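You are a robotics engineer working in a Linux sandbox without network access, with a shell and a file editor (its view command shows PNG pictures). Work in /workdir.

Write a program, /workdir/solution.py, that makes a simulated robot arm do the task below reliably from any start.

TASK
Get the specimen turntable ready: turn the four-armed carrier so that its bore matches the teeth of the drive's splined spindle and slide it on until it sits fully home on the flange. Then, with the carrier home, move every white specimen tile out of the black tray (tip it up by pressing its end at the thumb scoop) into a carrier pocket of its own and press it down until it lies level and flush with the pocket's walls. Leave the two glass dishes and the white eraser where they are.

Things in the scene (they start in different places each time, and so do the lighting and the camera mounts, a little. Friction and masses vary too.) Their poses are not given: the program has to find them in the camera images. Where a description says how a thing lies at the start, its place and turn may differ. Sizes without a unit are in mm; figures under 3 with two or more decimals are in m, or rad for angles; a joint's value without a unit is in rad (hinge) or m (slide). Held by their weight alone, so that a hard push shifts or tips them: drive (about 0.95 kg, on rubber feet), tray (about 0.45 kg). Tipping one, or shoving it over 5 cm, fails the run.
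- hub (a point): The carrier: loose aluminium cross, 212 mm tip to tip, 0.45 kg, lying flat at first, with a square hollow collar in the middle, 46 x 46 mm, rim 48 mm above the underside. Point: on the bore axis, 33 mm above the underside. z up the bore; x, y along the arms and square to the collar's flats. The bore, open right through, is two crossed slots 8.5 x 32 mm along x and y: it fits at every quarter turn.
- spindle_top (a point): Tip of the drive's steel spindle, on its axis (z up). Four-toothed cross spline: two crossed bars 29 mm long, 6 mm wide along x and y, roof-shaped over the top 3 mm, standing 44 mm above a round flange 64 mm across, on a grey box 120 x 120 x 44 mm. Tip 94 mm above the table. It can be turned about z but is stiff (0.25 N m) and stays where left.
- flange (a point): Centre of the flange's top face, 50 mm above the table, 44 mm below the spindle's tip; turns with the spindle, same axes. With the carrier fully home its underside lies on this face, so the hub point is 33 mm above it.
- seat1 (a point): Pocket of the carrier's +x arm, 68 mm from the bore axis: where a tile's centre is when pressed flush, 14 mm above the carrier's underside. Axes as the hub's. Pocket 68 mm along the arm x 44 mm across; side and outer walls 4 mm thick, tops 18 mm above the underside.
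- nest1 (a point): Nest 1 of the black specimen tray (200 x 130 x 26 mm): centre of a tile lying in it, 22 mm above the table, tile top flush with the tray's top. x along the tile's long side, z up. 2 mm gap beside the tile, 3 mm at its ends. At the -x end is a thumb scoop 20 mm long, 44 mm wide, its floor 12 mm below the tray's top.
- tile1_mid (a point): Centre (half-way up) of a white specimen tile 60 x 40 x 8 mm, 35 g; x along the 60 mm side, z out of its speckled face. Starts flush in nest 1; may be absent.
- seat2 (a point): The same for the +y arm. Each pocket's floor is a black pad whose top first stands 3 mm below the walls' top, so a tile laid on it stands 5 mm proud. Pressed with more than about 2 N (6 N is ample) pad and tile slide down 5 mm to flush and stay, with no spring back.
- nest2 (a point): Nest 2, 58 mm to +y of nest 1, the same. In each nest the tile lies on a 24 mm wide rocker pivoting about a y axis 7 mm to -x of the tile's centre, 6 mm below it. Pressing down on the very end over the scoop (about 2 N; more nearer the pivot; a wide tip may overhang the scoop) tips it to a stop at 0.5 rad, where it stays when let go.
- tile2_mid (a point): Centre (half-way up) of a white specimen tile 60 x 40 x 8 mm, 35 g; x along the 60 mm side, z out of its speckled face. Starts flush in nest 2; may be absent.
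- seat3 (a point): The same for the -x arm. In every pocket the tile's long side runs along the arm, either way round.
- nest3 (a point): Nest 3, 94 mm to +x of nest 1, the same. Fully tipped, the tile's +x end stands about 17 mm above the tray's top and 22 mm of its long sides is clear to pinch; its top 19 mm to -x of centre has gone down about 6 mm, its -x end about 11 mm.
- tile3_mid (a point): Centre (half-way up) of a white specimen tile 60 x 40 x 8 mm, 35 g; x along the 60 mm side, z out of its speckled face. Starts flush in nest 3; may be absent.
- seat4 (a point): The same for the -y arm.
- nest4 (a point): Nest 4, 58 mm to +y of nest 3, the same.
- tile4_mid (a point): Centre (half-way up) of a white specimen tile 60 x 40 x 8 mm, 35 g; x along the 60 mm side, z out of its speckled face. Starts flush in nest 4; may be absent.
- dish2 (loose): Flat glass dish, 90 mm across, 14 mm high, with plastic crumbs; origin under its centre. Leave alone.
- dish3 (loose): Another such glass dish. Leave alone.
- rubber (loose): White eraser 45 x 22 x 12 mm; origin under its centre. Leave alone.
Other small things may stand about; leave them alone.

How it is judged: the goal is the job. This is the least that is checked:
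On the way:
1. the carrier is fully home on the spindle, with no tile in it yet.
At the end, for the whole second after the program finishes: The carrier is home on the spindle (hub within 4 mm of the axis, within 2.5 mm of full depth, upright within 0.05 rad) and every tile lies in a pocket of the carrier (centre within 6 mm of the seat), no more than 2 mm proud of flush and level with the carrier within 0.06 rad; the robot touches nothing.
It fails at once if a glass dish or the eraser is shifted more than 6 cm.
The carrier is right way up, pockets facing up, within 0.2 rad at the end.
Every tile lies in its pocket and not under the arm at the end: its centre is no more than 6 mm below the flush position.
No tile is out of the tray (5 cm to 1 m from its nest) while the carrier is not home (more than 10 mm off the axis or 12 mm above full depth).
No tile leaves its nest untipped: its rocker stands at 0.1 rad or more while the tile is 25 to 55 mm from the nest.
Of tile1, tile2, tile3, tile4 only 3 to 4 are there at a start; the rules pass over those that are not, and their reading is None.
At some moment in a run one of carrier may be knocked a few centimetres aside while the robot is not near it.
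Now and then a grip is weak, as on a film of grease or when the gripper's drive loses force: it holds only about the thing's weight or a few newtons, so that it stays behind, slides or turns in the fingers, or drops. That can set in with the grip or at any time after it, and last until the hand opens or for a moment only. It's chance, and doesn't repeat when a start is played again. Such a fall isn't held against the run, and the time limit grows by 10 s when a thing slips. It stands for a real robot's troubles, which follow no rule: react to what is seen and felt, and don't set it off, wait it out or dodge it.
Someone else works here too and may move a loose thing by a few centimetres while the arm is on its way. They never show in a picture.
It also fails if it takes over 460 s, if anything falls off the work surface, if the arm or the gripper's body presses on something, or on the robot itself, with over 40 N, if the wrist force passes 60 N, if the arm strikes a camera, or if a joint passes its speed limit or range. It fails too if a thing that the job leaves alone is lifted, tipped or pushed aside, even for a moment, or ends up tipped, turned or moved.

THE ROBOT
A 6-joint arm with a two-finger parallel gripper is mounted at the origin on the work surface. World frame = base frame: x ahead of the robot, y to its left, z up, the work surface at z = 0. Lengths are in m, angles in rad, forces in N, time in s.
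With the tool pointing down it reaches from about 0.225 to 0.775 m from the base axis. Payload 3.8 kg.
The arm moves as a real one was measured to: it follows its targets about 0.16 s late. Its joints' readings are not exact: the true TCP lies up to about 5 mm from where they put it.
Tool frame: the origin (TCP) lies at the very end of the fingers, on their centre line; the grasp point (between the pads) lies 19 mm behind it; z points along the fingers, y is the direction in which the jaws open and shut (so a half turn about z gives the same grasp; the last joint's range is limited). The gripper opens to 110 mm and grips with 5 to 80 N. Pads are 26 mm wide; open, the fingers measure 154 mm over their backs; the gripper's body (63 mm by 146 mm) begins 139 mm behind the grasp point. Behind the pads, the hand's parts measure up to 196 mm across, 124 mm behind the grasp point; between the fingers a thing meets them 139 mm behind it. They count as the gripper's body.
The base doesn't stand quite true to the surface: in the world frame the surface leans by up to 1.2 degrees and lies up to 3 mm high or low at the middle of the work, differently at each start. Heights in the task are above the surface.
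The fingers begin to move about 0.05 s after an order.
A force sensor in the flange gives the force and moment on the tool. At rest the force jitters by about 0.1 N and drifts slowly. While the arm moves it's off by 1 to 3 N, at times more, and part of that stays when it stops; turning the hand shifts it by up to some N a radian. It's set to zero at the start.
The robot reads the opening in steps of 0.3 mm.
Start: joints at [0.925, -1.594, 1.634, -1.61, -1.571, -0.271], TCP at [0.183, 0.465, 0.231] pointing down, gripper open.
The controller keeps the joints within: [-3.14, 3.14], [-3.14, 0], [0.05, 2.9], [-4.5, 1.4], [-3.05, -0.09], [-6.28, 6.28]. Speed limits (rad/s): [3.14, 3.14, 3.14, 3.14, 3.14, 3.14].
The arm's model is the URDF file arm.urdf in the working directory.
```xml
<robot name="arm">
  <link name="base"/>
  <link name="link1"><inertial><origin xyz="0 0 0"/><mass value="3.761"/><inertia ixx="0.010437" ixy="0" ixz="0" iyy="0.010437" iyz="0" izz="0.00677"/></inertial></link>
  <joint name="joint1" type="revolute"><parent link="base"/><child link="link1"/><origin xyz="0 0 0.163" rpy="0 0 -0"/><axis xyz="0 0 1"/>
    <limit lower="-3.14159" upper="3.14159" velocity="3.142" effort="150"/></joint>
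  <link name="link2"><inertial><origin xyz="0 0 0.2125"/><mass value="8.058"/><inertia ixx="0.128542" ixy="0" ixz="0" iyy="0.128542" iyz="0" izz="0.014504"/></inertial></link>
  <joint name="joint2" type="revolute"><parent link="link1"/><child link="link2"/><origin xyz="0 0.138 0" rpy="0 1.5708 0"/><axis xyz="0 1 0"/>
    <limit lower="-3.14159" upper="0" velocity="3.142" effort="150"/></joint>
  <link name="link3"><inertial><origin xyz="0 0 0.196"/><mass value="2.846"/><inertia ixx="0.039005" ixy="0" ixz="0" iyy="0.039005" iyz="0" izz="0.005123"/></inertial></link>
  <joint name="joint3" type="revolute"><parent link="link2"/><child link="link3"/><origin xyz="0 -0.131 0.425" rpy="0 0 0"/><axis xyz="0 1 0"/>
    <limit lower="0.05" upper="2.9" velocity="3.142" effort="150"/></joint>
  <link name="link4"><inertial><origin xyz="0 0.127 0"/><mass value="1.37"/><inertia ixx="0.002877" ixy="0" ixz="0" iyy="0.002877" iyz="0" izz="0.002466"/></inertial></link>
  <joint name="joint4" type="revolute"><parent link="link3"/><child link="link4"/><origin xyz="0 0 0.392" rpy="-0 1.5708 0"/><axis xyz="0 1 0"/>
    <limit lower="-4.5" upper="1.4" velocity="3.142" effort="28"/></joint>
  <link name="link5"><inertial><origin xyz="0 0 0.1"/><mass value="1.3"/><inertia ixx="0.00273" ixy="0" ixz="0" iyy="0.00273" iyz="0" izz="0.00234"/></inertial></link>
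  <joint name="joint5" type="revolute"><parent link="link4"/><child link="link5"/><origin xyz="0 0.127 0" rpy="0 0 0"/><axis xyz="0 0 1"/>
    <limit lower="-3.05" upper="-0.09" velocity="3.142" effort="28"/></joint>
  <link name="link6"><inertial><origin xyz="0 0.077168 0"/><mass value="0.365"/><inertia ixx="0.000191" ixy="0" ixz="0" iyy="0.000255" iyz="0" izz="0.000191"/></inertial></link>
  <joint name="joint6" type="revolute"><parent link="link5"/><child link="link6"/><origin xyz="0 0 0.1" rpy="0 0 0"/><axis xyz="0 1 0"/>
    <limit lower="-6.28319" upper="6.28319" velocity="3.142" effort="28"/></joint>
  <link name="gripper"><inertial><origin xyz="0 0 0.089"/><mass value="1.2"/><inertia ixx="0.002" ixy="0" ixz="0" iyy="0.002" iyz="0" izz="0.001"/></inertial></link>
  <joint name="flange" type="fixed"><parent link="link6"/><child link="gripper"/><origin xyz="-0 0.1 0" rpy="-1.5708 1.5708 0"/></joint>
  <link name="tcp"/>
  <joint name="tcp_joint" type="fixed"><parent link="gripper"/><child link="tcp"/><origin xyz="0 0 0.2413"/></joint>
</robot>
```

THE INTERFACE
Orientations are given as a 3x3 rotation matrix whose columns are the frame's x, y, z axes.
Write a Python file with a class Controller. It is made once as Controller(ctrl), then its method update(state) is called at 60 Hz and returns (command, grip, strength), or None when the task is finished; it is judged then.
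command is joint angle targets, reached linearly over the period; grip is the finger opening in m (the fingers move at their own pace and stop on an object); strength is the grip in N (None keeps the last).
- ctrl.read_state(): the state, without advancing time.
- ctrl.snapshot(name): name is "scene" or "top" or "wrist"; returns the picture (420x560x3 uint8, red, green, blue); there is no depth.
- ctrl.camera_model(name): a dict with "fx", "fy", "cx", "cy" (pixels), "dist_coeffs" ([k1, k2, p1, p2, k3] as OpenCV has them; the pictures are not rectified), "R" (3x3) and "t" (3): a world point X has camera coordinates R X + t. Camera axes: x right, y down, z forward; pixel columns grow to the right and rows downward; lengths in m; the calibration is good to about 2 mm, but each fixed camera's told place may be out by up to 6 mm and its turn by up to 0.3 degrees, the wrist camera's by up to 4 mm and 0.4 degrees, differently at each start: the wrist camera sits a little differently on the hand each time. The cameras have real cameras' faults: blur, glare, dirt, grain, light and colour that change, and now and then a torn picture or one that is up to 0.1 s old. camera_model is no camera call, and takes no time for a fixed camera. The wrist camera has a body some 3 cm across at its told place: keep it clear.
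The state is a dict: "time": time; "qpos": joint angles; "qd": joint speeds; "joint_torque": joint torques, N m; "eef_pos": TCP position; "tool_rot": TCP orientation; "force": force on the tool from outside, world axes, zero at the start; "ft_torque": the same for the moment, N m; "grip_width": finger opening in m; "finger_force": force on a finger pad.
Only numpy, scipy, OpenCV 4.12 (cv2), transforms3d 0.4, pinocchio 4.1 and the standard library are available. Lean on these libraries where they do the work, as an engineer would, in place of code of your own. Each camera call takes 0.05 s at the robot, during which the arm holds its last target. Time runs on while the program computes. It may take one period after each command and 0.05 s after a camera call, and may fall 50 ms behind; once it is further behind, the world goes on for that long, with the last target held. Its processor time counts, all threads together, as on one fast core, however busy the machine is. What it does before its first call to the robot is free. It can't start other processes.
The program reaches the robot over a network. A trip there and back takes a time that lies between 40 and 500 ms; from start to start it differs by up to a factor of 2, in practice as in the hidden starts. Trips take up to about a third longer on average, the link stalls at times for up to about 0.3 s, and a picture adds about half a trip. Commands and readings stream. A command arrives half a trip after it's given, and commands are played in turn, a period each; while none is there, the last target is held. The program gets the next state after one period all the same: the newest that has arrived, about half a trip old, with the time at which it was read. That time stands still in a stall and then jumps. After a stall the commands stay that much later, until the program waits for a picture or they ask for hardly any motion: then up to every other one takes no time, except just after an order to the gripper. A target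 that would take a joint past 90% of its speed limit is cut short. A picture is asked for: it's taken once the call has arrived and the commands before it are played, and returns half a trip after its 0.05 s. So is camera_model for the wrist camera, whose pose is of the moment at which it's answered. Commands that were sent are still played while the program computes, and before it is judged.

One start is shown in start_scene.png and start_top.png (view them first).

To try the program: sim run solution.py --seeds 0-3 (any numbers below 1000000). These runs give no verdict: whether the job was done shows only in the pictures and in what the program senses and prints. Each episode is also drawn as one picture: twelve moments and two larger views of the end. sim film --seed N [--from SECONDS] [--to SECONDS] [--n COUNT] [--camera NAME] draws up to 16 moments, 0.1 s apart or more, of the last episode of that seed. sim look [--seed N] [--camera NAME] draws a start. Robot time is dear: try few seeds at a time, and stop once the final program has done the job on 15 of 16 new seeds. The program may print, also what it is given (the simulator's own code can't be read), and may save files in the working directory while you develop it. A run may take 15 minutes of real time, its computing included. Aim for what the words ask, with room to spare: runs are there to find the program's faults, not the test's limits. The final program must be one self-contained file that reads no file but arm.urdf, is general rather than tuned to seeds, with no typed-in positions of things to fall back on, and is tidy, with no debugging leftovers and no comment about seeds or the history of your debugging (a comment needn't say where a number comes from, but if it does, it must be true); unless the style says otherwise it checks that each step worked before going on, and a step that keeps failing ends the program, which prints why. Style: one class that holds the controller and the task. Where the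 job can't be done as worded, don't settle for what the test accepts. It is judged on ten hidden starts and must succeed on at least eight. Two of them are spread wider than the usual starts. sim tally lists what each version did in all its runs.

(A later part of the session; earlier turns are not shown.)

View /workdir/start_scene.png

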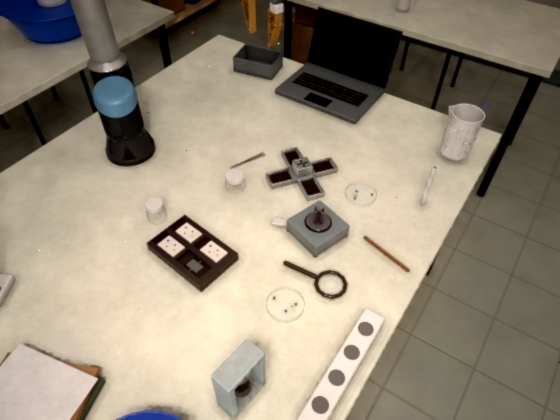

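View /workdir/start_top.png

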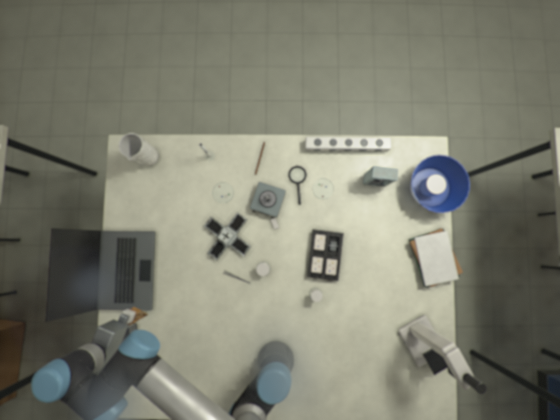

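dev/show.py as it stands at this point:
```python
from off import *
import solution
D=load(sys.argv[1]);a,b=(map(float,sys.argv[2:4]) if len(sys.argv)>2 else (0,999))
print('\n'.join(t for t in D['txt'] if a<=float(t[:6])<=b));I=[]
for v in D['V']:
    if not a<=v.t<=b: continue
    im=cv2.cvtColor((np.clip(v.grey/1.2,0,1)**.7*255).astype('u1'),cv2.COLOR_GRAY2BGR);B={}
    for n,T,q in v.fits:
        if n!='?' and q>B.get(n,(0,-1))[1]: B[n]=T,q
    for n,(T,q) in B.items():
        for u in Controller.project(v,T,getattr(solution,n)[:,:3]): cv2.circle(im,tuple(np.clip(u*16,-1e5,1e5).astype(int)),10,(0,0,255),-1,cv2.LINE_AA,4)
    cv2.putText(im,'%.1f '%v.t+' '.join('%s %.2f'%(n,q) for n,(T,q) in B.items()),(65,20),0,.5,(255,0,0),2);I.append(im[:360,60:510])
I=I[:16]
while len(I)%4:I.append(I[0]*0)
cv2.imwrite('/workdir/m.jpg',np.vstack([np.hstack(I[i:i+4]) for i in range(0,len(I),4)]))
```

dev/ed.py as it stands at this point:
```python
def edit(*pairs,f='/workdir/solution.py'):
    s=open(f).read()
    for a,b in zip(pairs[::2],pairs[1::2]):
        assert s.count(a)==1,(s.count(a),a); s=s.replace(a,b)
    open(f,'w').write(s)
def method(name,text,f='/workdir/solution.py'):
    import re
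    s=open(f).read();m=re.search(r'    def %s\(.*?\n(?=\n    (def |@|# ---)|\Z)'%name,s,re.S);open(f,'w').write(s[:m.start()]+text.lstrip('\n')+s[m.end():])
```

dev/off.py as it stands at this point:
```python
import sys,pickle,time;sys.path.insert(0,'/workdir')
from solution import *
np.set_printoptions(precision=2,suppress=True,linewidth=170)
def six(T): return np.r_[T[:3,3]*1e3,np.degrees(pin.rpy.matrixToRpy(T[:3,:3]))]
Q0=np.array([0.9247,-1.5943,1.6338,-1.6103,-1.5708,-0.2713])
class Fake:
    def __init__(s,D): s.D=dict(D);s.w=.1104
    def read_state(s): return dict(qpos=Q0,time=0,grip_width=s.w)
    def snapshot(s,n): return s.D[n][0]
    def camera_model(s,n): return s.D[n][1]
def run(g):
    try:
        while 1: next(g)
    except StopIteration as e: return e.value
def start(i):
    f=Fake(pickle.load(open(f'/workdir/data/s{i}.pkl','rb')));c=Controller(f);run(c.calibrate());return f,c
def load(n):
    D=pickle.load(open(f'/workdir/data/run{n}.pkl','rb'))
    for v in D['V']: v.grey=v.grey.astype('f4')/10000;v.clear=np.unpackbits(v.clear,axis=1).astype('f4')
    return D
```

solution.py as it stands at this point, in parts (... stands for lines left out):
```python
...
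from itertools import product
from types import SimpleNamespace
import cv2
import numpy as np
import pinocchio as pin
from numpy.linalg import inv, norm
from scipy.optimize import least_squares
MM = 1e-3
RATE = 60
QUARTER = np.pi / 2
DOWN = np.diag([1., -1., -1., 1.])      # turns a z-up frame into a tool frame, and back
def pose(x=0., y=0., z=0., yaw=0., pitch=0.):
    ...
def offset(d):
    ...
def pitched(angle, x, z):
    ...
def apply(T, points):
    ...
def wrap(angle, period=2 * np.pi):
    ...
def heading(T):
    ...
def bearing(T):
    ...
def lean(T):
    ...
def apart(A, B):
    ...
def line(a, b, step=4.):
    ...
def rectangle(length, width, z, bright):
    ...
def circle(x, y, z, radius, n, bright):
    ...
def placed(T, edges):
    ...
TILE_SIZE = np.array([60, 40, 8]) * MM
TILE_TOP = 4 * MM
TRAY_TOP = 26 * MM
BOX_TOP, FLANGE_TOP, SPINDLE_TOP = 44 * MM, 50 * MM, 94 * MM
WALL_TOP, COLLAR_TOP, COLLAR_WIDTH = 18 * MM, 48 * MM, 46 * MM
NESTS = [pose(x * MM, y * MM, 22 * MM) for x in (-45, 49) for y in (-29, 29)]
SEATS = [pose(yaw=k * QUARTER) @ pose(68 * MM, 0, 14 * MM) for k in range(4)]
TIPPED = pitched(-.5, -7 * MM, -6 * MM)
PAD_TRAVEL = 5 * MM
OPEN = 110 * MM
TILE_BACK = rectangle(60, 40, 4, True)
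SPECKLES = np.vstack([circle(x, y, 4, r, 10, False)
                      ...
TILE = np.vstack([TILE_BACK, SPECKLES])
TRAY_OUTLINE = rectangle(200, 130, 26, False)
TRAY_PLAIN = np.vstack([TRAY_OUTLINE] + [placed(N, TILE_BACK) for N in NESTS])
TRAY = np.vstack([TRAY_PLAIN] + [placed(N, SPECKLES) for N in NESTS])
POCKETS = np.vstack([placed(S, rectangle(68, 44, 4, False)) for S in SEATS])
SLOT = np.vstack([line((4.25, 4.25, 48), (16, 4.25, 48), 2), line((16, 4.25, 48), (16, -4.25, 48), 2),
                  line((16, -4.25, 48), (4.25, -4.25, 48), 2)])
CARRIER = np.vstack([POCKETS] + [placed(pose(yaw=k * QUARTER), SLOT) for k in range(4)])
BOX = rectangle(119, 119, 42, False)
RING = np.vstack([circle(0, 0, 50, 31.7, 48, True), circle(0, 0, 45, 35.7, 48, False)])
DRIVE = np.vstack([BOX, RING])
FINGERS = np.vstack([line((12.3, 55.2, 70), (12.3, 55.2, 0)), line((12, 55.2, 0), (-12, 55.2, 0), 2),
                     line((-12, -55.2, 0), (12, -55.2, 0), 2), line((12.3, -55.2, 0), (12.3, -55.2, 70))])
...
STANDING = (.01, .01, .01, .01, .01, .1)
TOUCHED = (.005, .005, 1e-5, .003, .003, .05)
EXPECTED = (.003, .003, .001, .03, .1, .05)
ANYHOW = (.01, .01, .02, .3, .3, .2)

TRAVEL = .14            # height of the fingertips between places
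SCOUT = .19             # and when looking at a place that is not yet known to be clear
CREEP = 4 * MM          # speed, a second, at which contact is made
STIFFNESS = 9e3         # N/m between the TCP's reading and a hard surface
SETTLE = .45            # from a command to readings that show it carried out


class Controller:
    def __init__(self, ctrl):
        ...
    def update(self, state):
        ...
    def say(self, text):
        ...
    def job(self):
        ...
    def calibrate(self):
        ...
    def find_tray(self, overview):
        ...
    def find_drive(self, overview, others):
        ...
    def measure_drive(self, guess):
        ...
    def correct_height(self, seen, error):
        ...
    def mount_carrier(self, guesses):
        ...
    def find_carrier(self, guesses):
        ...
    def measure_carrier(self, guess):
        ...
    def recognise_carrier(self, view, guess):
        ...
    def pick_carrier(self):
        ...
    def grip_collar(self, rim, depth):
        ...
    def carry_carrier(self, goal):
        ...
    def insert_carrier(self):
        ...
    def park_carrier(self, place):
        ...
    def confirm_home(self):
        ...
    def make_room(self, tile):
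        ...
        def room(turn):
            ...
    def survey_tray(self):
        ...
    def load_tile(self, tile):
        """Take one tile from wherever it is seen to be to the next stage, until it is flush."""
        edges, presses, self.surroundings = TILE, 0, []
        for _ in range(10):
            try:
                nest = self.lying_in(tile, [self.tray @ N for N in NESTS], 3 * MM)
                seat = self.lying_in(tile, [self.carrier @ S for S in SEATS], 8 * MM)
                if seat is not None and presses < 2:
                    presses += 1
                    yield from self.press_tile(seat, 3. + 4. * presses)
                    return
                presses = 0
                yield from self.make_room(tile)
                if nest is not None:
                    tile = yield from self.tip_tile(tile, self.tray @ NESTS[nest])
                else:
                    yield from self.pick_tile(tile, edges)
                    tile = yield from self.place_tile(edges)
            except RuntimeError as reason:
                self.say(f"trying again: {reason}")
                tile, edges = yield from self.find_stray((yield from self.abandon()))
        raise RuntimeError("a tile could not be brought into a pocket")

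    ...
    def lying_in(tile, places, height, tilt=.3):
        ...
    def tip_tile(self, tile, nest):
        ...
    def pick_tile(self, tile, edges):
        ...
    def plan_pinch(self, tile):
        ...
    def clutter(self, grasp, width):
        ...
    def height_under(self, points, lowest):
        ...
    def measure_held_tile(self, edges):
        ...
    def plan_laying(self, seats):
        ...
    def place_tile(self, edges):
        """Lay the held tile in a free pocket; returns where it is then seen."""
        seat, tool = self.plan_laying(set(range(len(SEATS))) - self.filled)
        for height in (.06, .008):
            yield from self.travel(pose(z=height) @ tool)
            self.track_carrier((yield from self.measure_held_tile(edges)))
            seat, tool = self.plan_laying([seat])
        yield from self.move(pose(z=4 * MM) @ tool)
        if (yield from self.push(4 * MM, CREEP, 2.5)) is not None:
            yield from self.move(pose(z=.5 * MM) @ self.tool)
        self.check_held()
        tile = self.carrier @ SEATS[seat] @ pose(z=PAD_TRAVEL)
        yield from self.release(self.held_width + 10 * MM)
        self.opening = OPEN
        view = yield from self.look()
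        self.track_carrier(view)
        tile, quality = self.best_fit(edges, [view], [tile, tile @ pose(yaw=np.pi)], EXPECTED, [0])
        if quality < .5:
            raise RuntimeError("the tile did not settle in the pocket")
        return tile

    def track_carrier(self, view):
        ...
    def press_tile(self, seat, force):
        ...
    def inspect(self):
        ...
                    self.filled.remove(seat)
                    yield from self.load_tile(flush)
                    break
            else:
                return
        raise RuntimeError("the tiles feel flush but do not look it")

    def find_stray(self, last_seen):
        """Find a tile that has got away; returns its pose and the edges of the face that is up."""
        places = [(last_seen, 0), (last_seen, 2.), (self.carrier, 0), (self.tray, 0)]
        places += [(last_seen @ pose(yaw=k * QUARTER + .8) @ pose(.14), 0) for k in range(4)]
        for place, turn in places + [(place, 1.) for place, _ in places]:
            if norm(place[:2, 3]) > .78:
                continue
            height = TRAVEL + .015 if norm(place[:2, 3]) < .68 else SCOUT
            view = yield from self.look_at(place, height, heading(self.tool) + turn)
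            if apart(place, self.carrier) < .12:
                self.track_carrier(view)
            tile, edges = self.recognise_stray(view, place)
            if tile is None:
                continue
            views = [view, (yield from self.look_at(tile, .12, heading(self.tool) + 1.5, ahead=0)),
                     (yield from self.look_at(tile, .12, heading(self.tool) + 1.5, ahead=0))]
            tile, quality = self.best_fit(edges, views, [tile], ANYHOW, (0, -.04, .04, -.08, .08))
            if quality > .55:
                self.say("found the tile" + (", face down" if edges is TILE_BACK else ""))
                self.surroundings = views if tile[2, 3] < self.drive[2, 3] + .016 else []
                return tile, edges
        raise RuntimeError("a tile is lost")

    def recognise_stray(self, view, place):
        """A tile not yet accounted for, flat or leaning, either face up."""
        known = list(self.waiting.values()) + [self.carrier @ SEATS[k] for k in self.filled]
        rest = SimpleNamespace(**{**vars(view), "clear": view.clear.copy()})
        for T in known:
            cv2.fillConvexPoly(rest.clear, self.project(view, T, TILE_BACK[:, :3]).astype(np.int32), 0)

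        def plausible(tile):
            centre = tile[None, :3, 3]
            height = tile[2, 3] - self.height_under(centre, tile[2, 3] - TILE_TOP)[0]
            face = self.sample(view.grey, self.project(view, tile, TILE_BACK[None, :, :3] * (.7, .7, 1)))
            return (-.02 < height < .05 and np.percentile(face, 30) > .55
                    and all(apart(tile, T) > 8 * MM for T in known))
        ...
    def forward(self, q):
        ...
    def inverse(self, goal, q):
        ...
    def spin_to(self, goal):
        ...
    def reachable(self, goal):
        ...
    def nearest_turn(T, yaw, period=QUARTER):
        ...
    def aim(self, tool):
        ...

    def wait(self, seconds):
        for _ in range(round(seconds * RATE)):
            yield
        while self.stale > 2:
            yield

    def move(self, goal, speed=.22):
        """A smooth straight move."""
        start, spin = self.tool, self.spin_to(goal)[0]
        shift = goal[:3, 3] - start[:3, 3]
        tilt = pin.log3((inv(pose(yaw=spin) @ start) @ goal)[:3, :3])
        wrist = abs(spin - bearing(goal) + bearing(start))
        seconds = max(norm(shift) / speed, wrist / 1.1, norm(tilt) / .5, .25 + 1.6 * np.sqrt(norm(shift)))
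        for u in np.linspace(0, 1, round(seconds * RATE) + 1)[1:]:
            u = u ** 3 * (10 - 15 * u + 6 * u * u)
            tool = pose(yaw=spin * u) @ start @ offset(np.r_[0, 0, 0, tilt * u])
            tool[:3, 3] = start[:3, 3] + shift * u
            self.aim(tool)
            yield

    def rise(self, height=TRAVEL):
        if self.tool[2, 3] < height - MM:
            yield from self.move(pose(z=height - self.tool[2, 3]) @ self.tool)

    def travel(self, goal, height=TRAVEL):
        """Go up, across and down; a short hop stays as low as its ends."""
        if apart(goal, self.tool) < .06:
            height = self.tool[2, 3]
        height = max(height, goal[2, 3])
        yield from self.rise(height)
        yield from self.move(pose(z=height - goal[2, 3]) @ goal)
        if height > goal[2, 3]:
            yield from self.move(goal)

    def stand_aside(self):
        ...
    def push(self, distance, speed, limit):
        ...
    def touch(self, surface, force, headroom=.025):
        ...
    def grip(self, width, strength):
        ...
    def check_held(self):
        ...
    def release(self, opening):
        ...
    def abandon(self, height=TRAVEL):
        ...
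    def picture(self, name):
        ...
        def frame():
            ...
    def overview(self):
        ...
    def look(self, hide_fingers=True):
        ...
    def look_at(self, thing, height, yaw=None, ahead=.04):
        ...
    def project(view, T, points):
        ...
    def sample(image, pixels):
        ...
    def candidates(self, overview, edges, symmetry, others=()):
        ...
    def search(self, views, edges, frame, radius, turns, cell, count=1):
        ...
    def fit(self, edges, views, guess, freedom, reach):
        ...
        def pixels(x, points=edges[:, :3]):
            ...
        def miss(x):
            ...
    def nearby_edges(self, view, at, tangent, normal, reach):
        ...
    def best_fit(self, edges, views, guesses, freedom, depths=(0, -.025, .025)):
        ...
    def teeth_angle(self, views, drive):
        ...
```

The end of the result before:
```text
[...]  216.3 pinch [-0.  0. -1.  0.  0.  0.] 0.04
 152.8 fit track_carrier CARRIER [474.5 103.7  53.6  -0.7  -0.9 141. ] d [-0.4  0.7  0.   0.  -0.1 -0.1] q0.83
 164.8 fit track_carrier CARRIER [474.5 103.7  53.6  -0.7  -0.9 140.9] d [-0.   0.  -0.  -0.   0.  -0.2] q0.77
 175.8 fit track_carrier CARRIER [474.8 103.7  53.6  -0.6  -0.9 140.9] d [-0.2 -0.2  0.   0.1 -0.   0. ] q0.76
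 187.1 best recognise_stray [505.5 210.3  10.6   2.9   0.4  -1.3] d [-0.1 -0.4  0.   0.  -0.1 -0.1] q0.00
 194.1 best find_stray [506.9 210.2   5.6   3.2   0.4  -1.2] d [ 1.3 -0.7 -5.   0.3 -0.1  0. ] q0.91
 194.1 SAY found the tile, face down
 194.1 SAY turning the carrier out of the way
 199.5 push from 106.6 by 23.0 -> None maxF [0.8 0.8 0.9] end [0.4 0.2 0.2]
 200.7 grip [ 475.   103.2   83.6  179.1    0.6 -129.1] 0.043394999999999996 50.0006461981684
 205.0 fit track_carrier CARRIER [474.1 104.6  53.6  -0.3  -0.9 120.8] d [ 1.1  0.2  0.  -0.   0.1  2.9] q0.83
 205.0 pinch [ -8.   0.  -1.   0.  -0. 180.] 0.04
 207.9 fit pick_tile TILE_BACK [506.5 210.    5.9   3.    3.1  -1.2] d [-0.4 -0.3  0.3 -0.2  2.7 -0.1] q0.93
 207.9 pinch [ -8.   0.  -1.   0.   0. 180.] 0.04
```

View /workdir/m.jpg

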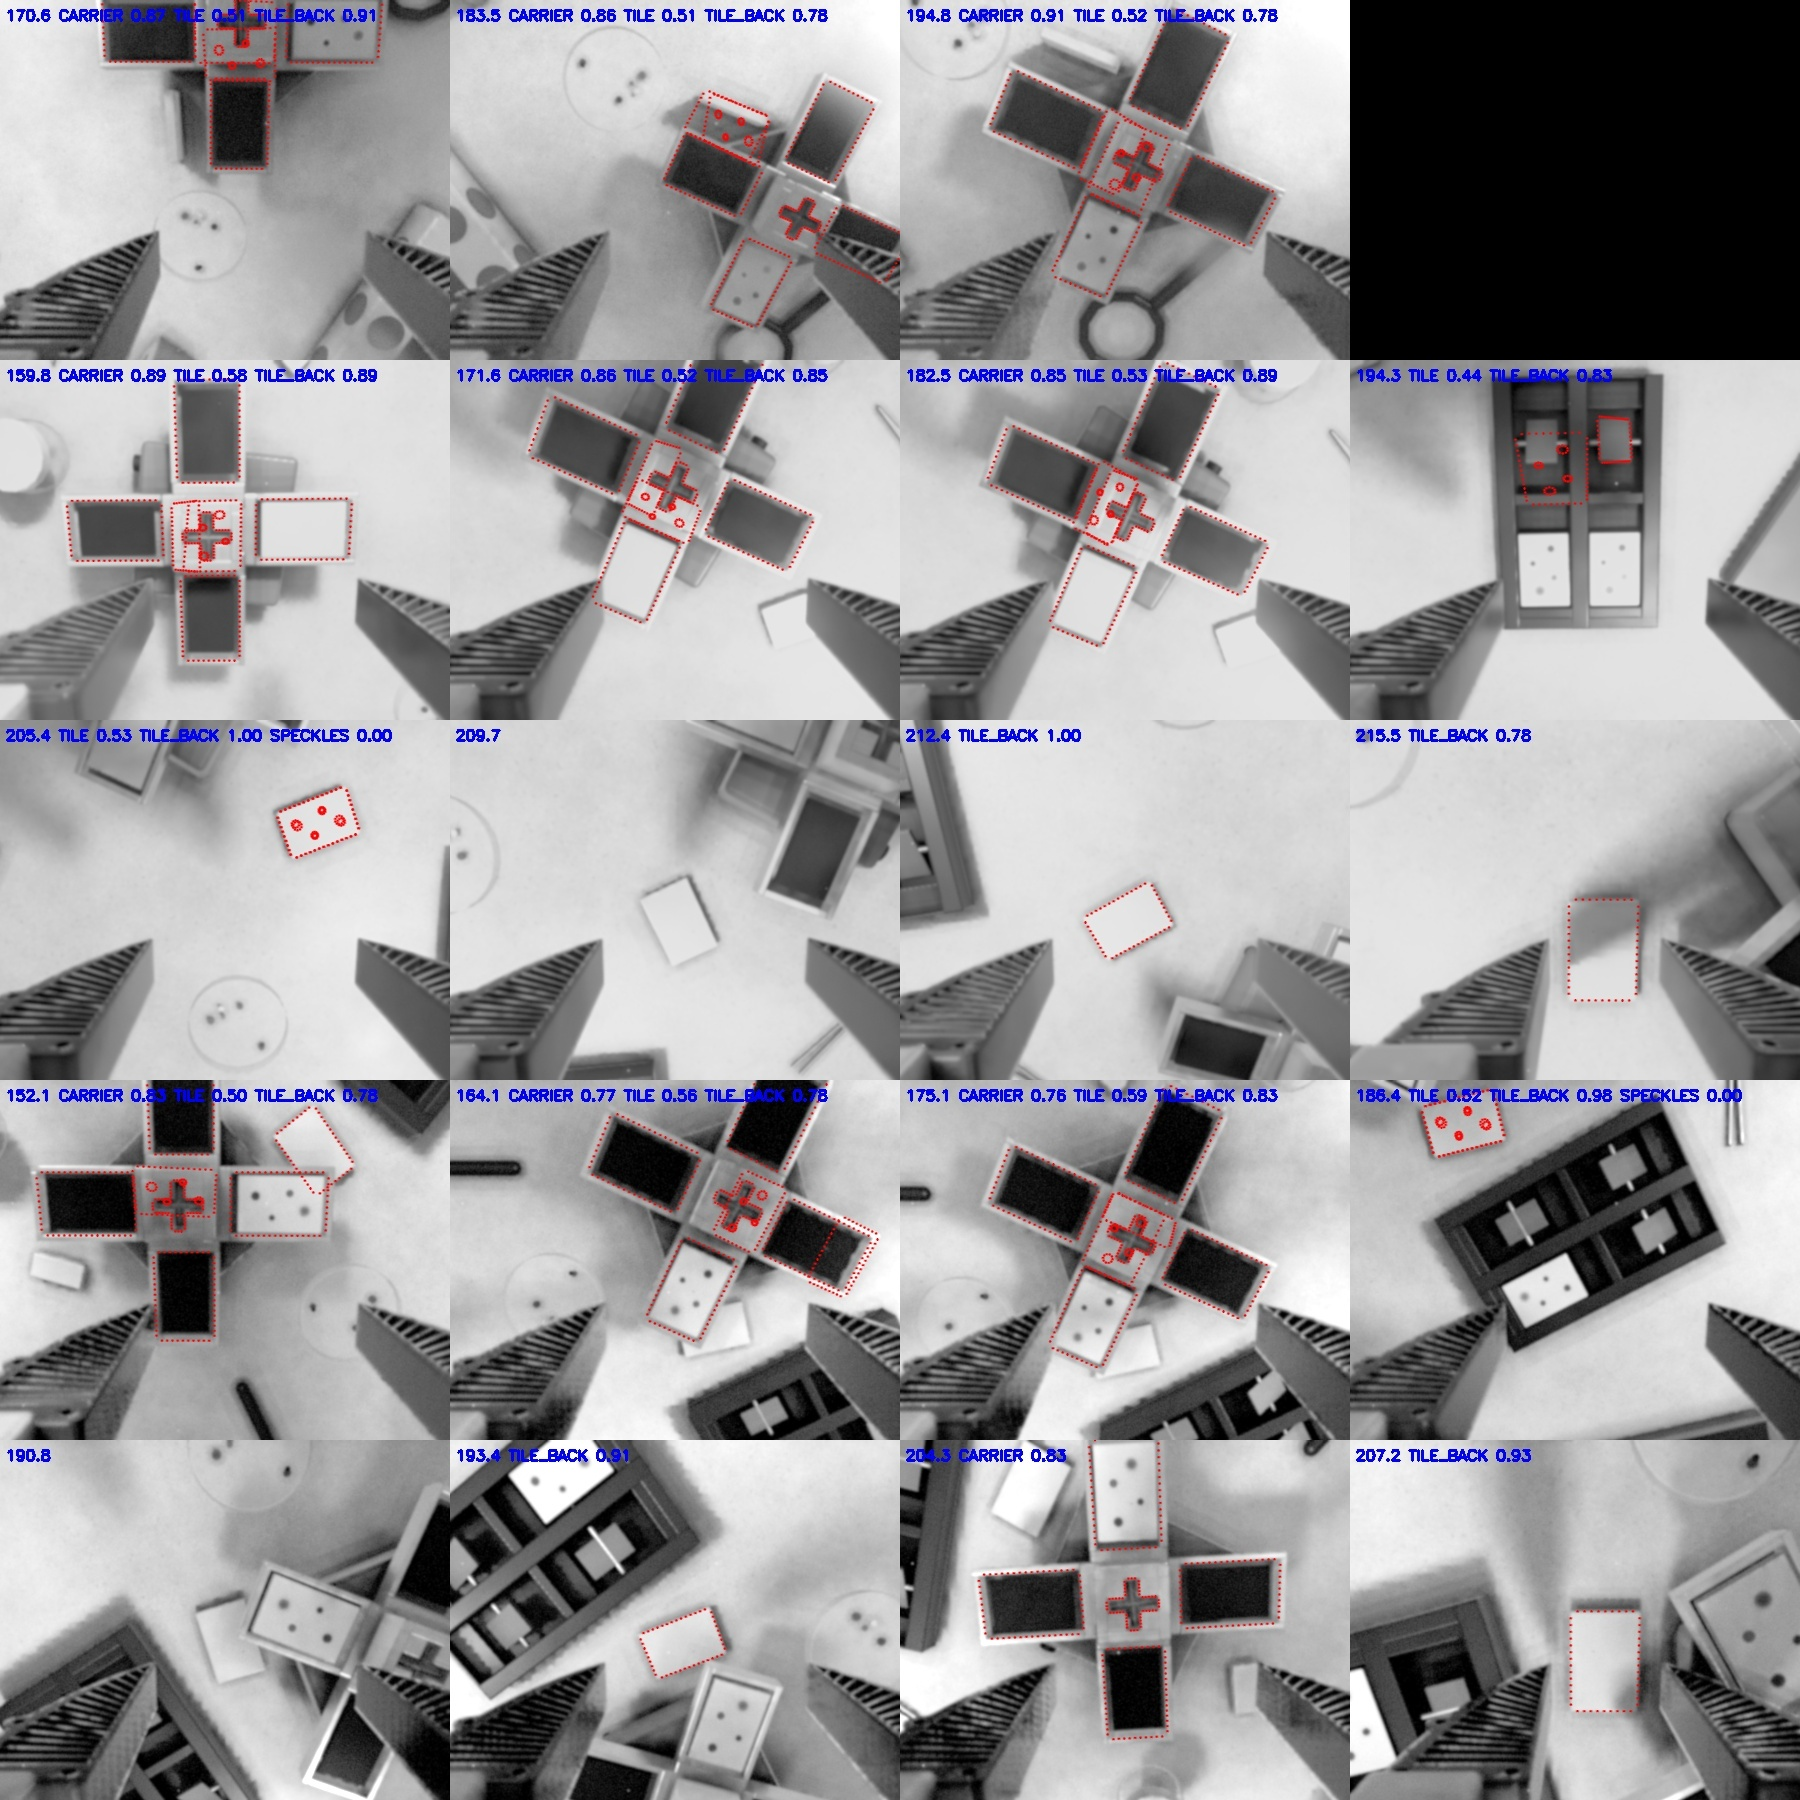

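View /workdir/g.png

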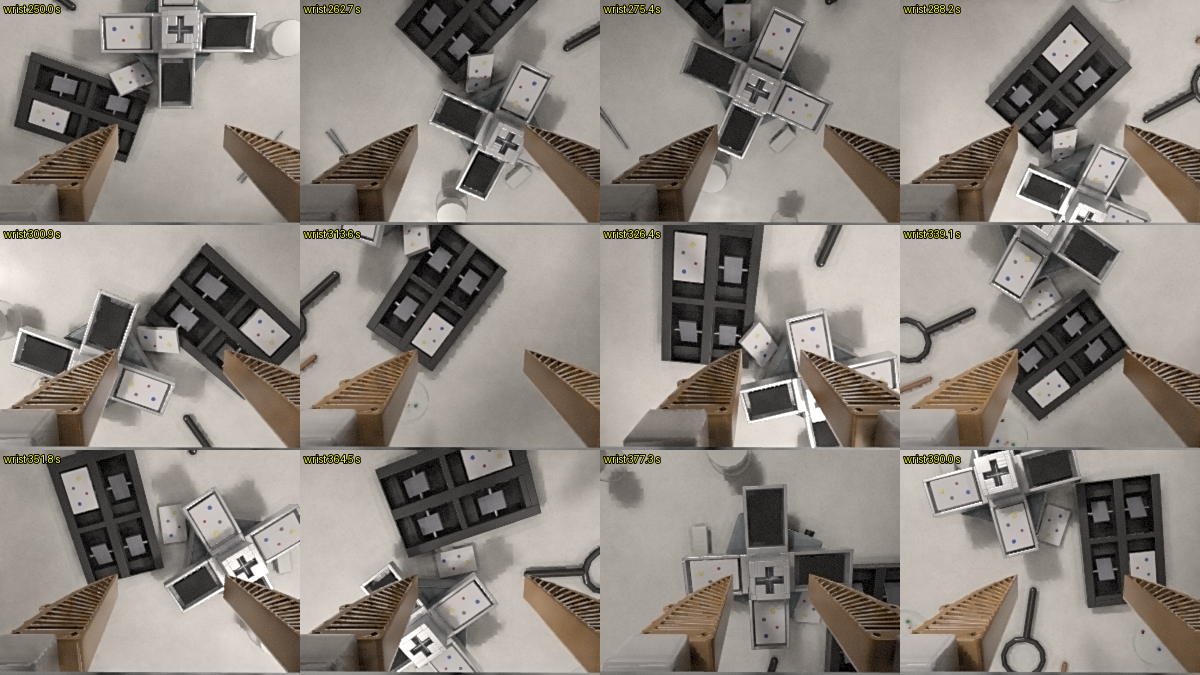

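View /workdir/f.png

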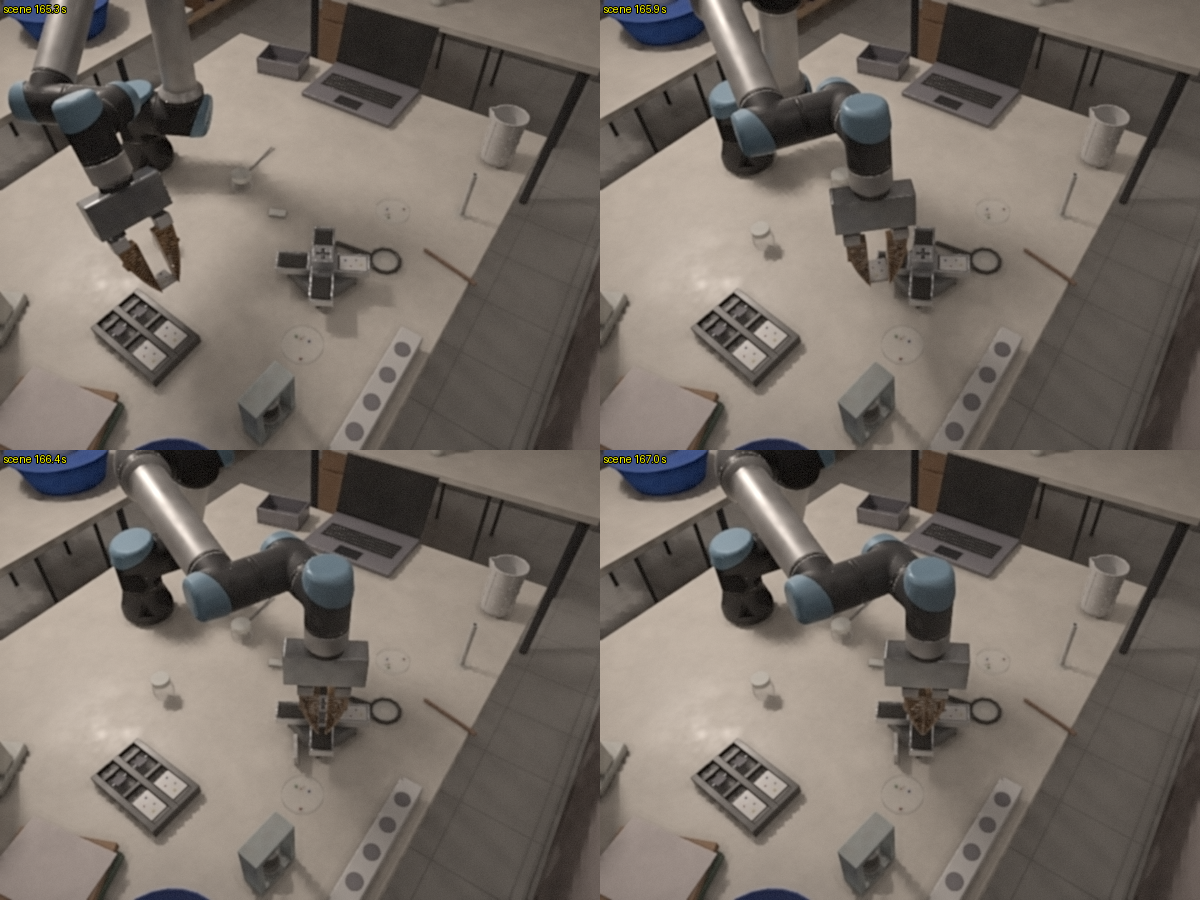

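```bash
cd /workdir/dev; python3 show.py 54 207 232 | cut -c1-130; python3 - <<'E'
from ed import *
method('find_stray','''
    def find_stray(self, last_seen):
        """Find a tile that has got away; returns its pose and the edges of the face that is up."""
        around = [last_seen @ pose(yaw=k * QUARTER + .8) @ pose(.12) for k in range(4)]
        places = [last_seen] * 3 + 2 * (around + [self.carrier, self.tray])
        for attempt, place in enumerate(places):
            distance = norm(place[:2, 3])
            if not .3 < distance < .79:
                continue
            yaw = bearing(place) + np.pi + (0, 2, -2)[attempt % 3] * (1 if distance < .68 else .6)
            view = yield from self.look_at(place, TRAVEL + .015 if distance < .68 else SCOUT, yaw)
            if apart(place, self.carrier) < .12:
                self.track_carrier(view)
            tile, edges = self.recognise_stray(view, place, thorough=attempt > 0)
            if tile is None:
                continue
            views = [view]
            for _ in range(2):
                views.append((yield from self.look_at(tile, .13, heading(self.tool) + 1.5, ahead=0)))
            tile, quality = self.best_fit(edges, views, [tile], ANYHOW, (0, -.04, .04, -.08, .08))
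            if quality > .58:
                tile, edges = self.face_up(tile, views)
                self.say("found the tile" + (", face down" if edges is TILE_BACK else ""))
                self.surroundings = views if tile[2, 3] < self.drive[2, 3] + .016 else []
                return tile, edges
        raise RuntimeError("a tile is lost")

    def face_up(self, tile, views):
        speckled, quality = self.best_fit(SPECKLES, views, [tile, tile @ pose(yaw=np.pi)], EXPECTED, [0])
        return (self.fit(TILE, views, speckled, ANYHOW, 3)[0], TILE) if quality > .55 else (tile, TILE_BACK)
''')
method('recognise_stray','''
    def recognise_stray(self, view, place, thorough):
        """A tile not yet accounted for, either face up: flat, tipped in a nest or, if thorough, leaning."""
        known = list(self.waiting.values()) + [self.carrier @ SEATS[k] for k in self.filled]
        rest = SimpleNamespace(**{**vars(view), "clear": view.clear.copy()})
        for T, outline in [(T, TILE_BACK) for T in known] + [(self.carrier, rectangle(72, 72, 18, True))]:
            cv2.fillConvexPoly(rest.clear, self.project(view, T, outline[:, :3]).astype(np.int32), 0)

        def plausible(tile):
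            height = tile[2, 3] - self.height_under(tile[None, :3, 3], tile[2, 3] - TILE_TOP)[0]
            face = self.sample(view.grey, self.project(view, tile, TILE_BACK[None, :, :3] * (.7, .7, 1)))
            return (tile[2, 3] > self.drive[2, 3] - .015 and height < .05 and np.percentile(face, 30) > .45
                    and apart(tile, self.carrier) > .035 and all(apart(tile, T) > 8 * MM for T in known))

        x, y = place[:2, 3]
        stages = [([pose(x, y, self.drive[2, 3] + z) for z in (.004, .028, .05, .07)], .18, 3)]
        if thorough:
            stages.append(([pose(x, y, self.drive[2, 3] + z, a, tilt) for z in (.02, .06) for tilt in (.5, .9)
                            for a in np.arange(8) * QUARTER / 2], .14, 1))
        tipped = [self.tray @ nest @ TIPPED for nest in NESTS]
        for (planes, radius, count), (edges, period, needed) in product(
                stages, ((TILE, 2 * np.pi, .64), (TILE_BACK, np.pi, .76))):
            turns = np.arange(0, period, .13)
            found = [T for P in planes for T in self.search([rest], edges, P, radius, turns, 1.6 * MM, count)]
            fits = [self.fit(edges, [view], T, ANYHOW, 8) for T in tipped + found]
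            for tile, quality in sorted(fits, key=lambda result: -result[1]):
                if quality > needed and plausible(tile):
                    return self.face_up(tile, [view])
        return None, None
''')
edit('''            yield from self.travel(pose(z=height) @ tool)''','''            yield from self.travel(pose(z=height) @ tool, speed=.16)''',
'def travel(self, goal, height=TRAVEL):','def travel(self, goal, height=TRAVEL, speed=SPEED):',
'self.move(pose(z=height - goal[2, 3]) @ goal)','self.move(pose(z=height - goal[2, 3]) @ goal, speed)',
'goal, speed=.22)','goal, speed=SPEED)','CREEP = 4 * MM          # speed, a second, at which contact is made','SPEED = .22             # m/s, the mean over a free move\nCREEP = .004            # m/s, when contact is expected')
E
cd ..; cat > dev/a8.py <<'E'
from off import *
f,c=start(0)
for s,ts,fill,wait in((24,(159.8,171.6,182.5,194.3,205.4),{0},(2,3)),(54,(152.1,164.1,175.1),{3},(2,)),(18,(170.6,183.5,194.8),{2},(2,3)),(2,(156.8,169.8,181.2),{3},(2,3))):
    D=load(s)
    for k in('tray','drive','carrier'):setattr(c,k,D['S'][k])
    c.filled=fill;c.waiting={k:c.tray@NESTS[k] for k in wait}
    for t in ts:
        v=min(D['V'],key=lambda v:abs(v.t-t));C=[T for n,T,q in v.fits if n=='CARRIER']
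        if C:c.carrier=C[0]
        t0=time.time();T,E=c.recognise_stray(v,pose(*(v.tool@pose(-.04,.012))[:2,3]),True);print(s,t,T is not None and six(T),E is TILE,round(time.time()-t0,1))
E
python3 dev/a8.py; sed -n 125,420p solution.py
```

```text
 207.9 fit pick_tile TILE_BACK [506.5 210.    5.9   3.    3.1  -1.2] d [-0.4 -0.3  0.3 -0.2  2.7 -0.1] q0.93
 207.9 pinch [ -8.   0.  -1.   0.   0. 180.] 0.04
 210.2 push from 14.3 by 9.0 -> 14.3 maxF [ 2.   4.3 10.9] end [-1.2  3.7 10.4]
 211.0 SAY trying again: the fingers closed to 0.5 mm
 215.1 fit track_carrier CARRIER [473.6 105.4  53.6  -0.3  -1.  120.8] d [ 1.   0.1 -0.  -0.  -0.  -0. ] q0.87
 215.1 best recognise_stray [507.  211.1   9.5   4.1   2.   -1.3] d [-0.7  0.3 -0.  -0.  -0.2 -0.1] q0.05
 221.3 best find_stray [507.  210.3   6.2   2.9  -1.   -1. ] d [-0.5 -0.8 -3.3 -1.2 -3.1  0.4] q0.98
 221.3 SAY found the tile, face down
 221.3 pinch [ 0.  16.  -2.5 -0.   0.  90. ] 0.06
 227.5 fit pick_tile TILE_BACK [507.1 210.3   6.3   2.6  -0.1  -0.1] d [ 0.1 -0.   0.1 -0.2  1.   0.9] q0.80
 227.5 pinch [ 0.   0.  -2.5 -0.   0.  90. ] 0.06
 230.7 push from 12.8 by 9.0 -> None maxF [0.8 1.1 1.8] end [-0.6  0.4  1.8]
 231.5 grip [507.1 210.4   3.8 179.9  -2.6  89.9] 0.058123 10.144784726207376
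24 159.8 False False 9.5
24 171.6 False False 9.6
24 182.5 False False 9.9
24 194.3 False False 10.0
24 205.4 [521.11 152.75  11.2   -0.91   1.66 142.55] False 2.7
54 152.1 [507.22 209.69  11.03  -2.53   0.92  -0.9 ] False 2.8
54 164.1 False False 10.0
54 175.1 False False 10.0
18 170.6 False False 10.4
18 183.5 False False 10.0
18 194.8 False False 10.0
2 156.8 False False 9.8
2 169.8 False False 10.3
2 181.2 [541.32  50.95  81.24  16.61 -33.83  51.76] True 7.7
CREEP = .004            # m/s, when contact is expected
STIFFNESS = 9e3         # N/m between the TCP's reading and a hard surface
SETTLE = .45            # from a command to readings that show it carried out


class Controller:
    def __init__(self, ctrl):
        cv2.setNumThreads(1)
        self.model = pin.buildModelFromUrdf("arm.urdf")
        self.data = self.model.createData()
        self.tcp = self.model.getFrameId("tcp")
        self.ctrl = ctrl
        self.state = ctrl.read_state()
        self.stale = 0                  # periods since a new reading came
        self.q = np.array(self.state["qpos"])
        self.tool = self.forward(self.q)
        self.opening, self.strength = OPEN, 20.
        self.held_width = None
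        self.lost_at = None             # where the tool was when its load left the fingers
        self.cameras = {}
        self.mount = None               # the wrist camera in the tool frame
        self.grasp = None               # the held thing in the tool frame
        self.tray = self.drive = self.spindle = self.carrier = None
        self.waiting = {}               # nest number: pose of the tile still in it
        self.filled = set()             # numbers of the finished pockets
        self.surroundings = []          # pictures of a tile that fell on the table
        self.steps = self.job()

    def update(self, state):
        self.stale = self.stale + 1 if state["time"] == self.state["time"] else 0
        self.state = state
        if self.held_width and state["grip_width"] < self.held_width - 8 * MM:
            self.held_width, self.lost_at = None, pose(*state["eef_pos"])
        try:
            next(self.steps)
        except StopIteration:
            return None
        except RuntimeError as reason:
            self.say(f"giving up: {reason}")
            return None
        return self.q, self.opening, self.strength

    def say(self, text):
        print(f"{self.state['time']:6.1f} s  {text}")

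    # ------------------------------------------------------------------ the job

    def job(self):
        yield from self.calibrate()
        overview = self.overview()
        carrier = self.candidates(overview, POCKETS, QUARTER)[:1]
        yield from self.find_tray(overview)
        yield from self.find_drive(overview, [self.tray] + carrier)
        yield from self.mount_carrier(carrier)
        while len(self.filled) < len(SEATS):
            yield from self.survey_tray()
            if not self.waiting:
                break
            yield from self.load_tile(self.waiting.pop(min(self.waiting)))
        yield from self.inspect()
        self.say(f"done: carrier home, {len(self.filled)} tiles flush")

    def calibrate(self):
        """Correct the wrist camera's told place by where it sees the open fingers."""
        for name in ("top", "scene", "wrist"):
            told = self.ctrl.camera_model(name)
            self.cameras[name] = SimpleNamespace(
                K=np.array([[told["fx"], 0, told["cx"]], [0, told["fy"], told["cy"]], [0, 0, 1]]),
                dist=np.array(told["dist_coeffs"]),
                pose=inv(pin.SE3(np.array(told["R"]), np.array(told["t"])).homogeneous))
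        self.mount = inv(self.tool) @ self.cameras["wrist"].pose
        fingers = placed(inv(self.mount) @ DOWN, FINGERS)
        for _ in range(4):
            view = yield from self.look(hide_fingers=False)
            seen, quality = self.fit(fingers, [view], view.pose, (.002,) * 6, 12)
            if quality > .7:
                self.mount = self.mount @ inv(seen) @ view.pose
                return
            yield from self.move(pose(yaw=-.12) @ self.tool)
        raise RuntimeError("the wrist camera does not show the fingers")

    def find_tray(self, overview):
        """Its place by sight, and its height by touching the rib between the nests."""
        for guess, turn in product(self.candidates(overview, TRAY_PLAIN, np.pi)[:3], (0, .6)):
            view = yield from self.look_at(guess, SCOUT, heading(self.tool) + turn, ahead=.055)
            found = self.search([view], TRAY_PLAIN, guess, .07, np.arange(-.5, .51, .05), 2 * MM)[0]
            self.tray, quality = self.best_fit(TRAY, [view], [found, found @ pose(4 * MM, yaw=np.pi)], STANDING)
            if quality > .4:
                rib = self.nearest_turn(self.tray @ pose(-8 * MM, 0, TRAY_TOP), heading(self.tool))
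                self.tray = self.correct_height(self.tray, (yield from self.touch(rib, 4.)) - rib[2, 3])
                self.waiting = {k: self.tray @ nest for k, nest in enumerate(NESTS)}
                return
        raise RuntimeError("the tray is not to be seen")

    def find_drive(self, overview, others):
        for guess in self.candidates(overview, BOX, QUARTER, others):
            if (yield from self.measure_drive(guess)):
                return
        raise RuntimeError("the drive is not to be seen")

    def measure_drive(self, guess):
        """Look down the spindle from three sides for its axis and the turn of its teeth."""
        views, tools, places = [], [], []
        yaws = bearing(guess) + np.pi + np.array([1.3, -.2, -1.7])
        height = SCOUT
        for attempt in range(7):
            if height == SCOUT and attempt == 2:
                return False
            view = yield from self.look_at(guess, height, yaws[len(views)] + .1 * attempt, ahead=.06)
            found = self.search([view], DRIVE, guess, .08, np.arange(0, QUARTER, .06), 1.5 * MM)
            found, _ = self.best_fit(DRIVE, [view], found, STANDING)
            if self.fit(RING, [view], found, TOUCHED, 2)[1] < .6:
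                continue
            if height < SCOUT:
                views.append(view)
                tools.append(self.tool)
                places.append(apply(found, np.array([0, 0, FLANGE_TOP]))[:2])
            guess, height = found, .12
            if len(views) == 3:
                break
        else:
            return False
        # Where the three views disagree, the camera is off its supposed place on the hand.
        rows = [np.c_[np.eye(2), -tool[:2, :2]] for tool in tools] + [.5 * np.eye(4)[2:]]
        correction = pose(*np.linalg.lstsq(np.vstack(rows), np.r_[np.ravel(places), 0, 0])[0][2:])
        self.mount = correction @ self.mount
        for view, tool in zip(views, tools):
            view.pose = tool @ self.mount
        drive, _ = self.fit(DRIVE, views, guess, STANDING, 3)
        spot = drive @ pose(yaw=heading(self.tool) - heading(drive)) @ pose(0, 46 * MM, BOX_TOP)
        self.drive = self.correct_height(drive, (yield from self.touch(spot, 4., headroom=.08)) - spot[2, 3])
        self.spindle = self.drive @ pose(z=FLANGE_TOP, yaw=self.teeth_angle(views, drive))
        return True

    def correct_height(self, seen, error):
        """A thing is felt higher than it was seen; part of that error is the camera's height on the hand."""
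        self.mount = pose(z=-.4 * np.clip(error, -5 * MM, 5 * MM)) @ self.mount
        return pose(z=error) @ seen

    # ------------------------------------------------------------------ the carrier

    def mount_carrier(self, guesses):
        parking = None
        for _ in range(8):
            try:
                yield from self.find_carrier(guesses)
                if parking is None:
                    parking = self.carrier
                if apart(self.carrier, self.spindle) < .02 and (yield from self.confirm_home()):
                    return
                yield from self.pick_carrier()
                guesses = [self.spindle]
                if not (yield from self.insert_carrier()):
                    yield from self.park_carrier(parking)
                    yield from self.measure_drive(self.drive)
                    guesses = [parking]
            except RuntimeError as reason:
                self.say(f"trying again: {reason}")
                guesses = [(yield from self.abandon(TRAVEL + .06))]
        raise RuntimeError("the carrier could not be brought home")

    def find_carrier(self, guesses):
        for guess in guesses:
            if (yield from self.measure_carrier(guess)):
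                return
        yield from self.stand_aside()
        for guess in self.candidates(self.overview(), POCKETS, QUARTER)[:3]:
            if (yield from self.measure_carrier(guess)):
                return
        raise RuntimeError("the carrier is not to be seen")

    def measure_carrier(self, guess):
        view = yield from self.look_at(guess, max(TRAVEL + .02, self.tool[2, 3]))
        self.carrier = self.recognise_carrier(view, guess)
        return self.carrier is not None

    def recognise_carrier(self, view, guess):
        """The carrier near the guess, level at any height or else leaning on something."""
        x, y = guess[:2, 3]
        level = [guess] + [pose(x, y, self.drive[2, 3] + z) for z in (0, TRAY_TOP, FLANGE_TOP, SPINDLE_TOP)]
        leaning = [pose(x, y, z, a, tilt) for a in np.arange(8) * QUARTER / 2
                   for z, tilt in ((.025, .25), (.055, .55), (.08, .3))]
        best = (None, .5)
        for planes, freedom in ((level, STANDING), (leaning, ANYHOW)):
            found = [self.search([view], POCKETS, P, .11, np.arange(0, QUARTER, .06), 2.5 * MM)[0] for P in planes]
            carrier, _ = self.best_fit(CARRIER, [view], found, freedom)
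            refined = self.best_fit(CARRIER, [view], [carrier], freedom, np.linspace(-.045, .045, 7))
            best = max(best, refined, key=lambda result: result[1])
            if best[1] > .7:
                break
        return best[0]

    def pick_carrier(self):
        """Grip the collar by two flats, after a last look from just above it."""
        for _ in range(4):
            before = self.carrier = self.nearest_turn(self.carrier, bearing(self.carrier) + np.pi)
            self.opening = OPEN
            yield from self.travel(before @ pose(z=COLLAR_TOP + 15 * MM) @ DOWN)
            self.carrier = self.recognise_carrier((yield from self.look()), before)
            if self.carrier is None:
                raise RuntimeError("the carrier is no longer where it was")
            self.carrier = self.nearest_turn(self.carrier, heading(before))
            if apart(before, self.carrier) < 6 * MM:
                break
        yield from self.grip_collar(self.carrier @ pose(z=COLLAR_TOP), 23 * MM)
        self.grasp = inv(self.tool) @ self.carrier
        yield from self.move(pose(z=.02) @ self.tool)
        yield from self.rise(self.drive[2, 3] + SPINDLE_TOP + .05)

    def grip_collar(self, rim, depth):
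        self.opening = 76 * MM
        yield from self.travel(rim @ pose(z=5 * MM) @ DOWN)
        if (yield from self.push(depth + 5 * MM, 9 * MM, 8.)) is not None:
            raise RuntimeError("the fingers met something beside the collar")
        yield from self.grip(COLLAR_WIDTH, 50.)

    def carry_carrier(self, goal):
        """Bring the carrier's underside to the goal, allowing for how it hangs in the fingers."""
        self.check_held()
        yield from self.travel(goal @ inv(self.grasp), self.tool[2, 3])
        view = yield from self.look()
        self.check_held()
        guesses = [self.tool @ pitched(swing, 0, -.012) @ pose(z=slide * MM) @ self.grasp
                   for swing in (0, -.12, .12, -.25, .25) for slide in range(0, 25, 6)]
        seen, quality = self.best_fit(CARRIER, [view], guesses, (.003, .0005, .005, .003, .05, .005), [0])
        if quality > .4:
            self.grasp = inv(self.tool) @ seen
        yield from self.move(goal @ inv(self.grasp))

    def insert_carrier(self):
        """Slide the carrier down the spindle and let go; returns False, still holding it, if it won't go on."""
        home = self.nearest_turn(self.spindle, heading(self.tool))
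        length = SPINDLE_TOP - FLANGE_TOP
        yield from self.carry_carrier(home @ pose(z=length + .026))
        for x, y, yaw in ((0, 0, 0), (0, 0, .15), (0, 0, -.15), (3, 0, 0), (-3, 0, 0), (0, 3, 0), (0, -3, 0)):
            entry = home @ pose(x * MM, y * MM, length + 3 * MM, yaw) @ inv(self.grasp)
            yield from self.move(entry)
            stop = yield from self.push(length + 10 * MM, 5 * MM, 8.)
            self.check_held()
            if stop is None or stop < entry[2, 3] - 12 * MM:
                yield from self.release(76 * MM)
                return True
            self.say("the bore missed the teeth")
            yield from self.move(self.tool @ pose(z=-6 * MM))
        yield from self.move(pose(z=.025) @ self.tool)
        return False

    def park_carrier(self, place):
        place = self.nearest_turn(place, heading(self.tool))
        yield from self.carry_carrier(pose(z=.03) @ place)
        yield from self.move(pose(z=-.022) @ self.tool)
        yield from self.push(14 * MM, CREEP, 7.)
        yield from self.release(76 * MM)

    def confirm_home(self):
        """Press on the collar; its height by touch tells whether the carrier is home."""
        if lean(self.carrier) > .08 or abs(self.carrier[2, 3] - self.spindle[2, 3]) > .03:
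            return False
        rim = self.nearest_turn(self.carrier @ pose(yaw=QUARTER / 2), heading(self.tool))
        rim[2, 3] = max(self.carrier[2, 3], self.spindle[2, 3]) + COLLAR_TOP
        underside = (yield from self.touch(rim, 7.)) - COLLAR_TOP
        gap = underside - self.spindle[2, 3]
        if not -5 * MM < gap < 2.5 * MM:
            return False
        underside = max(underside, self.spindle[2, 3] - .5 * MM)    # the fingertips can sink into the bore
        self.carrier = self.correct_height(self.carrier, underside - self.carrier[2, 3])
        self.say(f"carrier home, {gap / MM:+.1f} mm from full depth by touch")
        return True

    def make_room(self, tile):
        """Turn the mounted carrier, and the spindle with it, if an arm is in the way of a tile below."""
        def room(turn):
            along, across = sorted(abs((inv(self.carrier @ pose(yaw=turn)) @ tile)[:2, 3]), reverse=True)
            return np.hypot(max(0., along - .106), max(0., across - .026))

        turn = max(np.linspace(-.8, .8, 33), key=lambda turn: min(room(turn), .062) - MM * abs(turn))
        if tile[2, 3] > self.carrier[2, 3] - .01 or room(0) > min(.052, room(turn) - .01):
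            return
        self.say("turning the carrier out of the way")
        collar = self.nearest_turn(self.carrier, heading(self.tool)) @ pose(z=COLLAR_TOP)
        yield from self.grip_collar(collar, 18 * MM)
        for step in np.linspace(0, turn, 3)[1:]:
            yield from self.move(collar @ pose(z=-18 * MM, yaw=step) @ DOWN)
        self.carrier = self.carrier @ pose(yaw=turn)
        yield from self.release(76 * MM)
        self.track_carrier((yield from self.look_at(self.carrier, TRAVEL, heading(self.tool))))

    # ------------------------------------------------------------------ the tiles

    def survey_tray(self):
        """Follow the tray, which may have moved, and see which nests still hold a tile."""
        edges = np.vstack([TRAY_OUTLINE] + [placed(NESTS[k], TILE) for k in self.waiting])
        yaw = heading(self.nearest_turn(self.tray @ pose(yaw=QUARTER), heading(self.tool), np.pi))
        for turn in (0, .8, -.8):
            view = yield from self.look_at(self.tray, .12, yaw + turn, ahead=.055)
            found = self.search([view], edges, self.tray, .07, np.arange(-.5, .51, .05), 2 * MM)
```

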